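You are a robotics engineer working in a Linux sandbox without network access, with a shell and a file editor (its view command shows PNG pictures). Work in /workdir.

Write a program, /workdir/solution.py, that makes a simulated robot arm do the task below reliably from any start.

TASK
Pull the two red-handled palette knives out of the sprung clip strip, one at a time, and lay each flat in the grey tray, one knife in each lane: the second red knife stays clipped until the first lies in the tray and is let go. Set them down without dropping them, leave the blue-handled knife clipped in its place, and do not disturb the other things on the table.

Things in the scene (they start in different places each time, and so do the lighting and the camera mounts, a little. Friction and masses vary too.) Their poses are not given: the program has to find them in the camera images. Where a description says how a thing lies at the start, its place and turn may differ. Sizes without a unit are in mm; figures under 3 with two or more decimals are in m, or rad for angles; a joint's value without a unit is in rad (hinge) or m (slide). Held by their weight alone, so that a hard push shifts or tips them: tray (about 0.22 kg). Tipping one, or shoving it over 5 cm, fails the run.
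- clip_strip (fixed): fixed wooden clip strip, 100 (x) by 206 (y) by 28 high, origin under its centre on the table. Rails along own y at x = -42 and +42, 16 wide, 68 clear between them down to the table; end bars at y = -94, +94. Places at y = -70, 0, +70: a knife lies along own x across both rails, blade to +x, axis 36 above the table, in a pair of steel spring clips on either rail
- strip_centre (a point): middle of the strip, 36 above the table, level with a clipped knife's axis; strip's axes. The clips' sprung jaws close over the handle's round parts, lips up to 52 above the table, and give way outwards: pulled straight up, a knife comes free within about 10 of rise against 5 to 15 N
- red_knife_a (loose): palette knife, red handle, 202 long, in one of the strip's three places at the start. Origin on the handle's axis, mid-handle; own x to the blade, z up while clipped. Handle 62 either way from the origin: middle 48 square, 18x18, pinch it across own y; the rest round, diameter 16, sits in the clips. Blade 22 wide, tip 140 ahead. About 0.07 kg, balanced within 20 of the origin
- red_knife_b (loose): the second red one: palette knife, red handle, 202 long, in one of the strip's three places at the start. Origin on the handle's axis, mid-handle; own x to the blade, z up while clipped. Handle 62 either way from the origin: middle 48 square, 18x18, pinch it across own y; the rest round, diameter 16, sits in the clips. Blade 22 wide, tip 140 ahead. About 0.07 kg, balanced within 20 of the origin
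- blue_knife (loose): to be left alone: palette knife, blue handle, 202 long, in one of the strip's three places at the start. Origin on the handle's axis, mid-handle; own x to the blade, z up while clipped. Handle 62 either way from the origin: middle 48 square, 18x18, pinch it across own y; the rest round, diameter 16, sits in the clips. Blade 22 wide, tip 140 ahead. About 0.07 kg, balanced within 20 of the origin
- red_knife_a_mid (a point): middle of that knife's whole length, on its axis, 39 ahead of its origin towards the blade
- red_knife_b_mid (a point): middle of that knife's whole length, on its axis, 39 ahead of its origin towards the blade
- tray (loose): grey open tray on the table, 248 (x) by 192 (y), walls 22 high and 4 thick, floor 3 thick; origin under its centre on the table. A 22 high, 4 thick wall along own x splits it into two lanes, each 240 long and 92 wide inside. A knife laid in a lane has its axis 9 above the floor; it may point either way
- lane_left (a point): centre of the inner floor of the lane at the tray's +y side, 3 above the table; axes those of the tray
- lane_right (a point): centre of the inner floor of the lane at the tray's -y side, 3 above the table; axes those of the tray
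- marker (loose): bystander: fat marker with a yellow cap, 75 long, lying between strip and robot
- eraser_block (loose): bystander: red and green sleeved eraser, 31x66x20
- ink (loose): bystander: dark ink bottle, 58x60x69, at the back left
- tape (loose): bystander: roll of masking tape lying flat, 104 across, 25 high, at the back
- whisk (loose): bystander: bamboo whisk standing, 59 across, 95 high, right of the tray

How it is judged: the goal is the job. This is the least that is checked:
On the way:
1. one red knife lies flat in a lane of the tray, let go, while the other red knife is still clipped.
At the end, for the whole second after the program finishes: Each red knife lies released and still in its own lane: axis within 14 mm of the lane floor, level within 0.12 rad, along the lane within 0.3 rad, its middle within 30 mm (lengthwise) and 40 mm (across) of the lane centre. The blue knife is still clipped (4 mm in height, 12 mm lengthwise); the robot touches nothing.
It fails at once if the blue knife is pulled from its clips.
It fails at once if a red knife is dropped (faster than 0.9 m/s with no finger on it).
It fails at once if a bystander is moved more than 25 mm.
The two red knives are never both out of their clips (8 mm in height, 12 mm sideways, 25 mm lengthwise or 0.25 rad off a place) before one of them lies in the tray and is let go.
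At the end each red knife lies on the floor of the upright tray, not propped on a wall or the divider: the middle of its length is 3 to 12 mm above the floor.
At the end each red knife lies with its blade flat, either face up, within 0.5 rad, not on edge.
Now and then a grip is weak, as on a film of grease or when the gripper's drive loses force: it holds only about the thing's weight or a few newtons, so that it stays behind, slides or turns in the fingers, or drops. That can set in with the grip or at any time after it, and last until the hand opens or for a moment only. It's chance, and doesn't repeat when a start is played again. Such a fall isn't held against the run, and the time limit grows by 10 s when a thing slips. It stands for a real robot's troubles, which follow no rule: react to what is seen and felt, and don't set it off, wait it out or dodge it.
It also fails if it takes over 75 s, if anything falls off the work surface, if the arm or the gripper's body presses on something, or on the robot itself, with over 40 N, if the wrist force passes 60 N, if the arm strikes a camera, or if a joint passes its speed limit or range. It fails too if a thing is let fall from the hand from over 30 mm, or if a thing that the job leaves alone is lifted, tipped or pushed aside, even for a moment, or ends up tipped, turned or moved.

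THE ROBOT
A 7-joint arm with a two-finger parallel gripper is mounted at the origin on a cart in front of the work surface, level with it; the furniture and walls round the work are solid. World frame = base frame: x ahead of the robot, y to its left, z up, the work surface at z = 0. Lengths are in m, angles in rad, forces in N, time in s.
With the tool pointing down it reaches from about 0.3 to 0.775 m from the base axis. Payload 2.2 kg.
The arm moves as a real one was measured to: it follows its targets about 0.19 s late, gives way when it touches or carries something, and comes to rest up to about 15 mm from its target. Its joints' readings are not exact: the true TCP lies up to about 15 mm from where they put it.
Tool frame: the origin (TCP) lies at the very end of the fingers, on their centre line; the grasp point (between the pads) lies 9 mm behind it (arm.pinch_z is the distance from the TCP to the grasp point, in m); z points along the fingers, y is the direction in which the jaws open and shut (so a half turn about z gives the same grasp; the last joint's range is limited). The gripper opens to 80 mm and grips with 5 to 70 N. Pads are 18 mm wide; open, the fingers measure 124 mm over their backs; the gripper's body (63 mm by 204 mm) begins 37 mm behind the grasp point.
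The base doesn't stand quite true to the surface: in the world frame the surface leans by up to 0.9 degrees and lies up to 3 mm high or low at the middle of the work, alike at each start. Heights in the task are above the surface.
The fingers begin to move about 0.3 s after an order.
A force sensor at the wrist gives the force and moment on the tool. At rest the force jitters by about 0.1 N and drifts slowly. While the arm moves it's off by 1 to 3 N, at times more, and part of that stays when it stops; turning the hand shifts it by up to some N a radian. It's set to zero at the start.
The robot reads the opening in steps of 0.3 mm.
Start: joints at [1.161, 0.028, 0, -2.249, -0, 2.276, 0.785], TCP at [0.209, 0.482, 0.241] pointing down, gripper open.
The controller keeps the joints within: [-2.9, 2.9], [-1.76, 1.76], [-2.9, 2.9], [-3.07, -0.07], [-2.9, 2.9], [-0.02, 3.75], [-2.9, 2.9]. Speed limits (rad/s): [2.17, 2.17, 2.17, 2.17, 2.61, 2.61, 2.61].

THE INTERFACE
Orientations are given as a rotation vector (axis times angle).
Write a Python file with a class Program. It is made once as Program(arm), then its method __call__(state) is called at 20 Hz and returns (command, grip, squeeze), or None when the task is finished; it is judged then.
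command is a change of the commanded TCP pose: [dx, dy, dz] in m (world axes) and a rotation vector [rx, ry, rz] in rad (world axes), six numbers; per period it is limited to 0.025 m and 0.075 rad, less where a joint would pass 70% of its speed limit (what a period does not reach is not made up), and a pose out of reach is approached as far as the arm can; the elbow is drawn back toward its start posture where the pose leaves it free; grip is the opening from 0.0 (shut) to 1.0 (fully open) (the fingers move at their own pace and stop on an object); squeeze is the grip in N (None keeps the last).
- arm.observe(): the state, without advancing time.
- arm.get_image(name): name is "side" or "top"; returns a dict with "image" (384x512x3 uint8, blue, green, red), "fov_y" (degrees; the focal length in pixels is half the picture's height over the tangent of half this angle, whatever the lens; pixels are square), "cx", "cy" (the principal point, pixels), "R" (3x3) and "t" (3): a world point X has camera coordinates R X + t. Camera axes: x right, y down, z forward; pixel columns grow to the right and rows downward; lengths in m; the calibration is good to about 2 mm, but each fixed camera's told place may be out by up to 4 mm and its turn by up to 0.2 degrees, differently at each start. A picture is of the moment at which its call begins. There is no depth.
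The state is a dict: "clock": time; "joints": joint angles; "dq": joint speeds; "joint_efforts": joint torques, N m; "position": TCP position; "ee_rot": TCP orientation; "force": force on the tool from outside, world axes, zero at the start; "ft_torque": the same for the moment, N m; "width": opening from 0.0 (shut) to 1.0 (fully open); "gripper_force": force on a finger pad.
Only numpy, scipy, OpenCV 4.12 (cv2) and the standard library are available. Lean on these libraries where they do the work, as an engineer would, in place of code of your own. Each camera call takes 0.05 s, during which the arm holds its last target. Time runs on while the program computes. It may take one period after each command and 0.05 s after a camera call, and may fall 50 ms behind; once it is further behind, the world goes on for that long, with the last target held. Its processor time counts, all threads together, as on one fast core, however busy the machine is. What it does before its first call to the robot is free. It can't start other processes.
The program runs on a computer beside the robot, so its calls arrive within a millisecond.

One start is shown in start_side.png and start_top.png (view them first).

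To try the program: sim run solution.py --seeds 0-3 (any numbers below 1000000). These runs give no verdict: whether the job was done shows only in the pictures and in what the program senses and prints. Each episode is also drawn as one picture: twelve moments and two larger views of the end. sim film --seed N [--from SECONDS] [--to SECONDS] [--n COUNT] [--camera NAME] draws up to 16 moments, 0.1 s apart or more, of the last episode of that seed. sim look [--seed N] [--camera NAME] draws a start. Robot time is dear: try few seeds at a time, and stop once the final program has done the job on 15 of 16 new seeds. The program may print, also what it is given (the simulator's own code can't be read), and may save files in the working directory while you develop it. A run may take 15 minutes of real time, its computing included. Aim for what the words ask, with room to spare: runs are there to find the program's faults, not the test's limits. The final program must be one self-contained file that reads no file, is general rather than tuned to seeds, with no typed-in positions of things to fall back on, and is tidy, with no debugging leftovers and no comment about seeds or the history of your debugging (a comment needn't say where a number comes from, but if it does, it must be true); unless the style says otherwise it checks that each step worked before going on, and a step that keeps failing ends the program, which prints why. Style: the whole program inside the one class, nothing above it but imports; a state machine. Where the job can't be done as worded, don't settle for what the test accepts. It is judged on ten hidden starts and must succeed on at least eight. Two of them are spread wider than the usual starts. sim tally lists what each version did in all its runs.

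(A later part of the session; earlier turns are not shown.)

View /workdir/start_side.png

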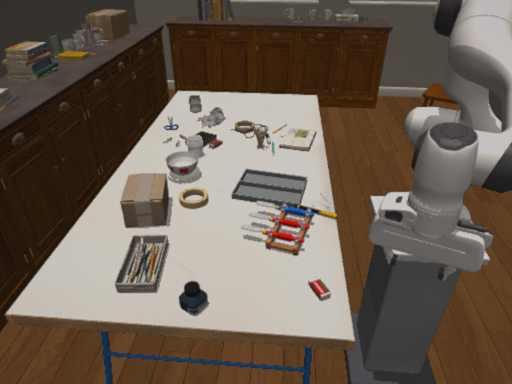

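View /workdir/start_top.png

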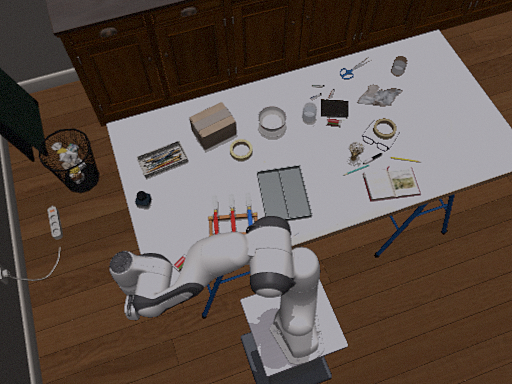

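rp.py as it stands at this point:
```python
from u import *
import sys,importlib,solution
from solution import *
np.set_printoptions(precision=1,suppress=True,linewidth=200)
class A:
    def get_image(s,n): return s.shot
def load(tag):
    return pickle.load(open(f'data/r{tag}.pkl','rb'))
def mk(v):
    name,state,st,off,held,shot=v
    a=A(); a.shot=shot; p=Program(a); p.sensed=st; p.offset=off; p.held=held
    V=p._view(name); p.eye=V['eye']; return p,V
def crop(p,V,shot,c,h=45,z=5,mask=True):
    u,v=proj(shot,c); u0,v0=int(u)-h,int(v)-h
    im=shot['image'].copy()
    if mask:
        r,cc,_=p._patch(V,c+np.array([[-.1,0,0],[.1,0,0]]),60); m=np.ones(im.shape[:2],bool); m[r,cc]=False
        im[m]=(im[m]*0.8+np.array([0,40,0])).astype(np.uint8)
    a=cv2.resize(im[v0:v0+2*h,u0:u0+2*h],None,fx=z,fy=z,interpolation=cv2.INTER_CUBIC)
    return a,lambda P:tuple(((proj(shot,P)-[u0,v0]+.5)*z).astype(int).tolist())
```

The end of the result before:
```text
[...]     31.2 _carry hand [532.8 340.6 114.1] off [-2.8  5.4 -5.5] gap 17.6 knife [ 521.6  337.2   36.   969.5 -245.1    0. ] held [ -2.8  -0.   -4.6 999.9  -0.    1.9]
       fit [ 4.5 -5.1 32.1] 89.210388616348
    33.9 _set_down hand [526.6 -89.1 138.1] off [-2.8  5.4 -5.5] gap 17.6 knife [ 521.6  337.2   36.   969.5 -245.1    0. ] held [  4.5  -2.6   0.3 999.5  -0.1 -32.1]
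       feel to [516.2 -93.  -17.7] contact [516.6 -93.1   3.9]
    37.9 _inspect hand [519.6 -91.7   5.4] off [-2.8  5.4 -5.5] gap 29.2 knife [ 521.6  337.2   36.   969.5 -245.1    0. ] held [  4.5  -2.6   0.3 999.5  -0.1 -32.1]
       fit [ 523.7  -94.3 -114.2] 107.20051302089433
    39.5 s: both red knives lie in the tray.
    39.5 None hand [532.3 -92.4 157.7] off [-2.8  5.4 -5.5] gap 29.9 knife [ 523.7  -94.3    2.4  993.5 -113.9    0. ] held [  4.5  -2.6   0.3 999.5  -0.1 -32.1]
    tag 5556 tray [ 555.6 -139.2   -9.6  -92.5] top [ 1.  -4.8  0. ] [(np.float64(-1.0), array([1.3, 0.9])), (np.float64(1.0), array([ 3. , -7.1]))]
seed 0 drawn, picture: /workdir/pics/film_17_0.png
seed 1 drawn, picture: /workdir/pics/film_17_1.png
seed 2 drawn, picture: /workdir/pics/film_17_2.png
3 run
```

View /workdir/pics/film_17_1.png

```bash
cd /workdir; cat > tr.py <<'E'
from rp import *
log,views=load(sys.argv[1]); a,b=map(float,sys.argv[2:4]); k=int(sys.argv[4]) if len(sys.argv)>4 else 1
for n,st,aim,off,g,sq in [l for l in log if a<=l[1]['clock']<=b][::k]:
    print(n,'%.2f'%st['clock'],(aim[:3]+off)*1e3,(st['position']-aim[:3])*1e3,st['force'],st['ft_torque']*100,'%.1f %.1f'%(st['width']*80,st['gripper_force']))
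E
python3 tr.py 5556 11.4 13.7; python3 tr.py 5556 20.6 22.6
```

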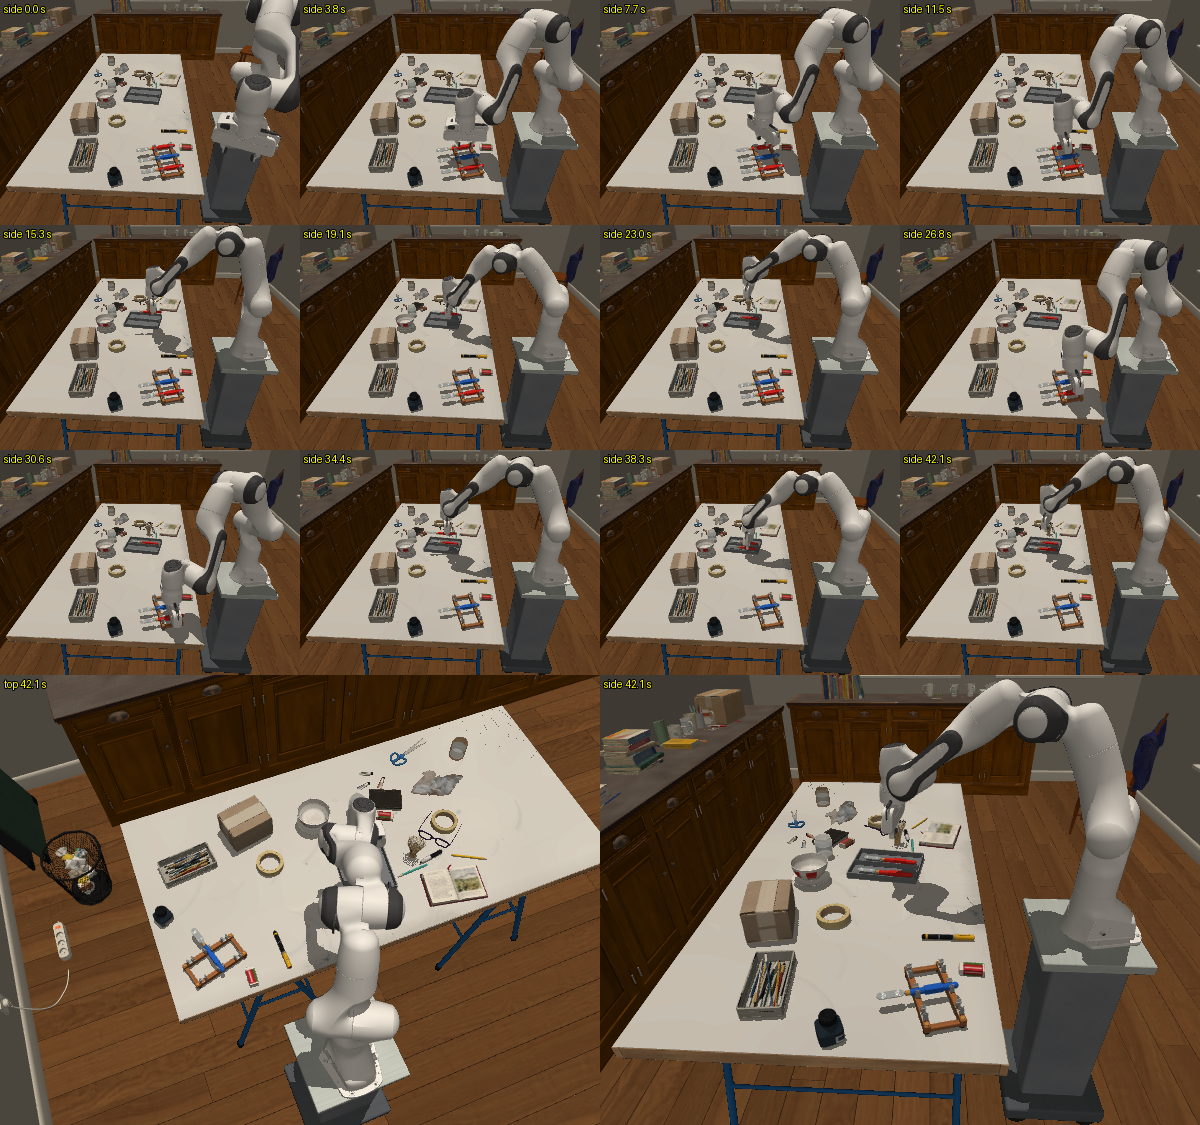

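```text
_grasp 11.43 [504.5 269.3  62. ] [ 0.   0.1 -0.9] [-0.5 -0.3  0.2] [ 1.7 -2.5 -1.1] 44.0 0.0
_grasp 11.47 [504.5 269.3  60.6] [0.3 0.4 0.7] [-0.7 -0.7  0.3] [ 2.  -2.  -0.1] 44.0 0.0
_grasp 11.53 [504.5 269.3  59.1] [0.5 0.5 2.2] [-0.5 -0.4 -0.1] [ 2.6 -2.3 -0.3] 44.0 0.0
_grasp 11.57 [504.5 269.3  57.7] [0.7 0.6 3.7] [-0.3 -0.6  0.1] [ 2.4 -2.4 -0.9] 44.0 0.0
_grasp 11.62 [504.5 269.3  56.3] [0.7 0.7 5. ] [-0.1 -0.2 -0. ] [ 1.9 -2.6 -0.6] 44.0 0.0
_grasp 11.68 [504.5 269.3  54.9] [0.6 0.7 6.3] [-0.7 -0.6  0.1] [ 2.7 -2.7 -0.6] 44.0 0.0
_grasp 11.72 [504.5 269.3  53.4] [0.4 0.6 7.4] [-0.3 -0.4  0.3] [ 1.9 -3.  -0.8] 44.0 0.0
_grasp 11.78 [504.5 269.3  52. ] [0.2 0.5 8.3] [-0.2 -0.2  0.3] [ 1.5 -2.9  0.2] 44.0 0.0
_grasp 11.82 [504.5 269.3  50.6] [-0.1  0.4  9. ] [-0.3 -0.6  0.4] [ 2.1 -2.2 -0.3] 44.0 0.0
_grasp 11.88 [504.5 269.3  49.1] [-0.5  0.1  9.4] [-0.  -0.3  0.4] [ 2.1 -2.9 -0. ] 44.0 0.0
_grasp 11.93 [504.5 269.3  47.7] [-1.1 -0.2  9.5] [-0.3 -0.4  0.4] [ 0.9 -2.3 -0.7] 44.0 0.0
_grasp 11.97 [504.5 269.3  46.3] [-1.5 -0.5  9.5] [ 0.  -0.2  0.5] [ 1.9 -2.3 -0.7] 44.0 0.0
_grasp 12.03 [504.5 269.3  44.9] [-1.7 -0.8  9.3] [-0.2 -0.4  0. ] [ 2.8 -2.2 -0.4] 44.0 0.0
_grasp 12.07 [504.5 269.3  43.4] [-1.8 -1.   9. ] [-0.2 -0.3 -0.1] [ 2.  -2.6 -0.4] 44.0 0.0
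_grasp 12.12 [504.5 269.3  42. ] [-1.9 -1.1  8.5] [-0.2 -0.3 -0.3] [ 2.1 -3.1 -1.3] 44.0 0.0
_grasp 12.18 [504.5 269.3  40.6] [-1.9 -1.1  8. ] [-0.2 -0.  -0.2] [ 2.  -2.  -1.1] 44.0 0.0
_grasp 12.22 [504.5 269.3  39.1] [-1.8 -1.2  7.5] [ 0.1 -0.7 -0.1] [ 2.1 -2.7 -0.3] 44.0 0.0
_grasp 12.28 [504.5 269.3  37.7] [-1.7 -1.1  6.9] [-0.3 -0.7  0.1] [ 2.5 -3.7 -0.8] 44.0 0.0
_grasp 12.32 [504.5 269.3  36.3] [-1.5 -1.   6.5] [-0.3 -0.4  0. ] [ 2.4 -3.   0. ] 44.0 0.0
_grasp 12.38 [504.5 269.3  34.9] [-1.3 -0.9  6. ] [-0.3 -0.1 -0.1] [ 2.1 -2.6  0. ] 44.0 0.0
_grasp 12.43 [504.5 269.3  32. ] [-1.1 -0.8  7.1] [-0.4 -0.   0. ] [ 2.4 -2.1  0.1] 44.0 0.0
_grasp 12.47 [504.5 269.3  32. ] [-0.9 -0.6  5.4] [-0.5 -0.5  0. ] [ 2.7 -2.4 -0.6] 44.0 0.0
_grasp 12.53 [504.5 269.3  32. ] [-0.6 -0.5  3.8] [-0.1 -0.7 -0.2] [ 2.5 -3.5  0.8] 44.0 0.0
_grasp 12.57 [504.5 269.3  32. ] [-0.4 -0.4  2.5] [-0.2 -0.3 -0.3] [ 2.5 -2.6 -0.3] 44.0 0.0
_grasp 12.62 [504.5 269.3  32. ] [-0.3 -0.3  1.4] [-0.5 -0.5 -0.1] [ 2.6 -2.7 -0.9] 44.0 0.0
_grasp 12.68 [504.5 269.3  32. ] [-0.1 -0.3  0.7] [-0.5 -0.4 -0. ] [ 3.5 -2.5 -0.6] 44.0 0.0
_grasp 12.72 [504.5 269.3  32. ] [ 0.  -0.2  0.3] [-0.2 -0.6  0.1] [ 2.9 -2.2  0.5] 44.0 0.0
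_grasp 12.78 [504.5 269.3  32. ] [ 0.2 -0.1  0.2] [-0.3 -0.2 -0. ] [ 3.2 -1.6 -0.9] 41.7 0.0
_grasp 12.82 [504.5 269.3  32. ] [ 0.4 -0.1  0.2] [-0.5 -0.4  0.3] [ 2.7 -2.7  0.1] 38.0 0.0
_grasp 12.88 [504.5 269.3  32. ] [0.5 0.  0.3] [-0.6 -0.4  0.2] [ 2.6 -2.8 -0.6] 33.2 0.0
_grasp 12.93 [504.5 269.3  32. ] [0.7 0.1 0.4] [-0.5 -0.4  0.2] [ 2.6 -3.2 -0.2] 28.4 0.0
_grasp 12.97 [504.5 269.3  32. ] [ 0.8 -0.5  0.2] [-3.1 -5.2  1.1] [-109.5   52.2    4.8] 23.4 2.9
_grasp 13.03 [504.5 269.3  32. ] [ 0.9 -2.3 -0.3] [-5.8 -6.   6.7] [-123.1  111.     3.5] 18.6 3.4
_grasp 13.07 [504.5 269.3  32. ] [ 1.4 -3.4 -0.4] [-3.4 -3.   5.4] [-45.1  70.4   3.3] 17.9 9.9
_grasp 13.12 [504.5 269.3  32. ] [ 1.5 -3.7 -0.4] [-3.4 -3.   5.2] [-55.3  67.3   3.7] 17.9 9.9
_grasp 13.18 [504.3 268.5  32. ] [ 1.7 -2.9 -0.4] [-3.2 -3.5  5.1] [-61.5  61.2   3.4] 17.9 9.9
_grasp 13.22 [504.1 267.8  32. ] [ 1.9 -2.2 -0.4] [-3.1 -3.4  5.1] [-62.6  58.3  -1. ] 17.6 49.8
_grasp 13.28 [503.9 267.   32. ] [ 2.1 -1.5 -0.4] [-3.  -3.1  5.2] [-59.6  57.    0.6] 17.6 49.8
_grasp 13.32 [503.7 266.3  32. ] [ 2.3 -0.8 -0.4] [-3.  -3.2  4.9] [-53.   56.6  -1. ] 17.6 49.8
_grasp 13.38 [503.6 265.7  32. ] [ 2.5 -0.1 -0.4] [-3.  -2.7  4.8] [-49.   58.1  -1.3] 17.6 49.8
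_grasp 13.43 [503.4 265.1  32. ] [ 2.6  0.5 -0.4] [-3.2 -2.6  4.9] [-43.3  59.2  -1.2] 17.6 49.8
_pull 13.47 [503.4 265.1  32.1] [ 2.6  0.4 -0.5] [-3.2 -2.3  4.8] [-38.1  62.   -1.3] 17.6 49.8
_pull 13.53 [503.4 265.1  32.5] [ 2.6  0.4 -0.9] [-3.4 -2.2  5. ] [-33.7  64.3  -0.9] 17.6 49.8
_pull 13.57 [503.4 265.1  33.1] [ 2.6  0.4 -1.6] [-3.5 -2.2  4.9] [-36.6  63.2  -1.2] 17.6 49.8
_pull 13.62 [503.4 265.1  34. ] [ 2.7  0.4 -2.4] [-3.6 -2.2  4.9] [-35.7  66.7   0.2] 17.6 49.8
_pull 13.68 [503.4 265.1  35.1] [ 2.7  0.4 -3.5] [-3.4 -2.1  4.6] [-34.3  64.2  -0.1] 17.6 49.8
_set_down 20.62 [ 505.9 -182.4   15.3] [-3.3  2.5  7.9] [-0.6  0.  -1. ] [38.3 -4.3  0.2] 17.9 10.0
_set_down 20.68 [ 505.9 -182.4   14.1] [-3.9  2.5  6.9] [-0.3  0.2 -0.8] [38.3 -4.   0.4] 17.9 10.0
_set_down 20.73 [ 505.9 -182.4   12.9] [-4.4  2.4  6. ] [-0.1  0.  -1. ] [38.2 -3.3  0.1] 17.9 10.0
_set_down 20.77 [ 505.9 -182.4   11.6] [-4.9  2.2  5.3] [-0.5  0.1 -0.9] [39.6 -2.2 -0.7] 17.9 10.0
_set_down 20.82 [ 505.9 -182.4   10.4] [-5.1  2.   4.8] [-1.  -0.1 -0.6] [38.2 -1.8 -1. ] 17.9 10.0
_set_down 20.88 [ 505.9 -182.4    9.1] [-5.1  1.7  4.4] [-0.5 -0.3 -0.8] [38.4 -2.  -0.5] 17.9 10.0
_set_down 20.93 [ 505.9 -182.4    7.9] [-4.9  1.4  4.3] [-0.5 -0.  -0.6] [37.7 -2.1 -1.6] 17.9 10.0
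_set_down 20.98 [ 505.9 -182.4    6.6] [-4.4  1.1  4.3] [-0.2 -0.2 -0.7] [37.7 -3.4 -0.7] 17.9 10.0
_set_down 21.02 [ 505.9 -182.4    5.4] [-3.8  0.8  4.5] [-0.2  0.4 -0.5] [36.9 -2.6 -0.6] 17.9 10.0
_set_down 21.07 [ 505.9 -182.4    4.2] [-3.1  0.5  4.7] [-0.1  0.2 -0.7] [37.4 -3.3 -0.8] 17.9 10.0
_set_down 21.12 [ 505.9 -182.4    2.9] [-2.3  0.2  4.9] [-0.4 -0.2 -0.6] [37.9 -3.6 -0.7] 17.9 10.0
_set_down 21.18 [ 505.9 -182.4    1.7] [-1.7  0.   5.1] [-0.6 -0.1 -0.5] [37.3 -3.3 -1.2] 17.9 10.0
_set_down 21.23 [ 505.9 -182.4    0.4] [-1.  -0.1  5.2] [-1.5 -0.   1.2] [32.8 12.3 -1.6] 17.9 10.0
_set_down 21.27 [ 505.9 -182.4    9.5] [-0.4 -0.4 -4. ] [-1.2  0.4  2.2] [31.7 15.9 -2.3] 17.9 10.0
_set_down 21.32 [ 505.9 -182.4    9.5] [ 0.2 -0.6 -3.9] [-0.9  0.   1.8] [31.6 13.  -2.1] 17.9 10.0
_set_down 21.38 [ 505.9 -182.4    9.5] [ 0.7 -0.8 -4. ] [-1.4  0.3  2.4] [31.1 25.2 -4. ] 17.9 10.0
_set_down 21.43 [ 505.9 -182.4    9.5] [ 1.2 -1.  -3.7] [-0.3 -0.1 -0.7] [37.2 -2.8 -0.5] 17.9 10.0
_set_down 21.48 [ 505.9 -182.4    9.5] [ 1.6 -1.  -3.4] [-0.3 -0.2 -0.8] [37.8 -3.8  0.3] 17.9 10.0
_set_down 21.52 [ 505.9 -182.4    9.5] [ 1.9 -1.1 -3.3] [-0.4 -0.2 -0.8] [37.7 -4.1 -0. ] 17.9 10.0
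_set_down 21.57 [ 505.9 -182.4    9.5] [ 2.1 -1.1 -3.2] [-0.5 -0.3 -0.9] [37.6 -3.5 -0.5] 17.9 10.0
_set_down 21.62 [ 505.9 -182.4    9.5] [ 2.1 -1.  -3.2] [-0.3 -0.1 -0.8] [38.2 -3.7 -0.1] 17.9 10.0
_set_down 21.68 [ 505.9 -182.4    9.5] [ 2.2 -1.1 -3.1] [-0.3 -0.4 -0.2] [30.9 -3.2 -0.6] 20.1 0.2
_set_down 21.73 [ 505.9 -182.4    9.5] [ 2.4 -1.1 -3. ] [-0.3 -0.2  0. ] [33.  -2.7  0.2] 23.9 0.0
_set_down 21.77 [ 505.9 -182.4    9.5] [ 2.6 -1.2 -2.9] [-0.4 -0.2  0.1] [34.5 -2.8 -0.5] 27.7 0.0
_inspect 21.82 [ 505.9 -182.4   10. ] [ 2.7 -1.2 -3.3] [-0.2 -0.5  0.1] [33.9 -3.2 -0.6] 29.2 0.0
_inspect 21.88 [ 505.9 -182.4   11.5] [ 2.8 -1.2 -4.8] [-0.  -0.5  0.3] [34.5 -3.5 -0.7] 29.7 0.0
_inspect 21.93 [ 505.9 -182.4   13.9] [ 2.9 -1.2 -7.1] [-0.4 -0.3 -0. ] [34.7 -2.2 -0.6] 29.7 0.0
_inspect 21.98 [ 505.9 -182.4   17. ] [  3.   -1.2 -10.2] [-0.3 -0.5  0.2] [33.9 -2.   0.3] 29.9 0.0
_inspect 22.02 [ 505.9 -182.4   20.6] [  3.1  -1.3 -13.7] [-0.5 -0.6  0.2] [35.5 -1.2 -1.4] 29.9 0.0
_inspect 22.07 [ 505.9 -182.4   24.5] [  3.4  -1.3 -17.5] [-0.1 -0.5 -0.2] [35.1 -0.8 -1.2] 29.9 0.0
_inspect 22.12 [ 505.9 -182.4   28.4] [  3.9  -1.4 -21. ] [-0.3 -0.2  0. ] [34.4 -1.2 -1.2] 29.9 0.0
_inspect 22.18 [ 505.9 -182.4   32. ] [  4.6  -1.5 -23.8] [-0.2 -0.3  0.1] [35.1 -0.9 -0.1] 29.9 0.0
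_inspect 22.23 [ 505.9 -182.4   35.1] [  5.5  -1.5 -25.5] [-0.4 -0.3 -0.5] [36.2  1.4 -0.8] 29.9 0.0
_inspect 22.27 [ 505.9 -182.4   37.5] [  6.8  -1.6 -25.7] [-0.6 -0.6  0.2] [35.7  0.  -0.9] 29.9 0.0
_inspect 22.32 [ 505.9 -182.4   39. ] [  8.5  -1.7 -24.4] [-0.2 -0.5  0.3] [35.  -1.6  0.6] 29.9 0.0
_inspect 22.38 [ 505.9 -182.4   39.5] [ 10.   -1.8 -21.8] [ 0.1 -0.7  0.2] [34.9 -2.   0.2] 29.9 0.0
_inspect 22.43 [ 505.9 -182.4   40.8] [ 11.2  -1.9 -19.8] [-0.5 -0.7 -0.1] [34.7 -0.6  0.3] 29.9 0.0
_inspect 22.48 [ 505.9 -182.4   44.7] [ 12.1  -2.1 -20.6] [-0.4 -0.4  0.3] [35.1 -0.8 -0.5] 29.9 0.0
_inspect 22.52 [ 505.9 -182.4   51. ] [ 12.9  -2.2 -24.2] [-0.2 -0.3  0.2] [34.5 -0.1  0.6] 29.9 0.0
_inspect 22.57 [ 505.9 -182.4   59.4] [ 13.5  -2.4 -30.3] [-0.1 -0.7  0.1] [35.6 -0.3  0.6] 29.9 0.0
```

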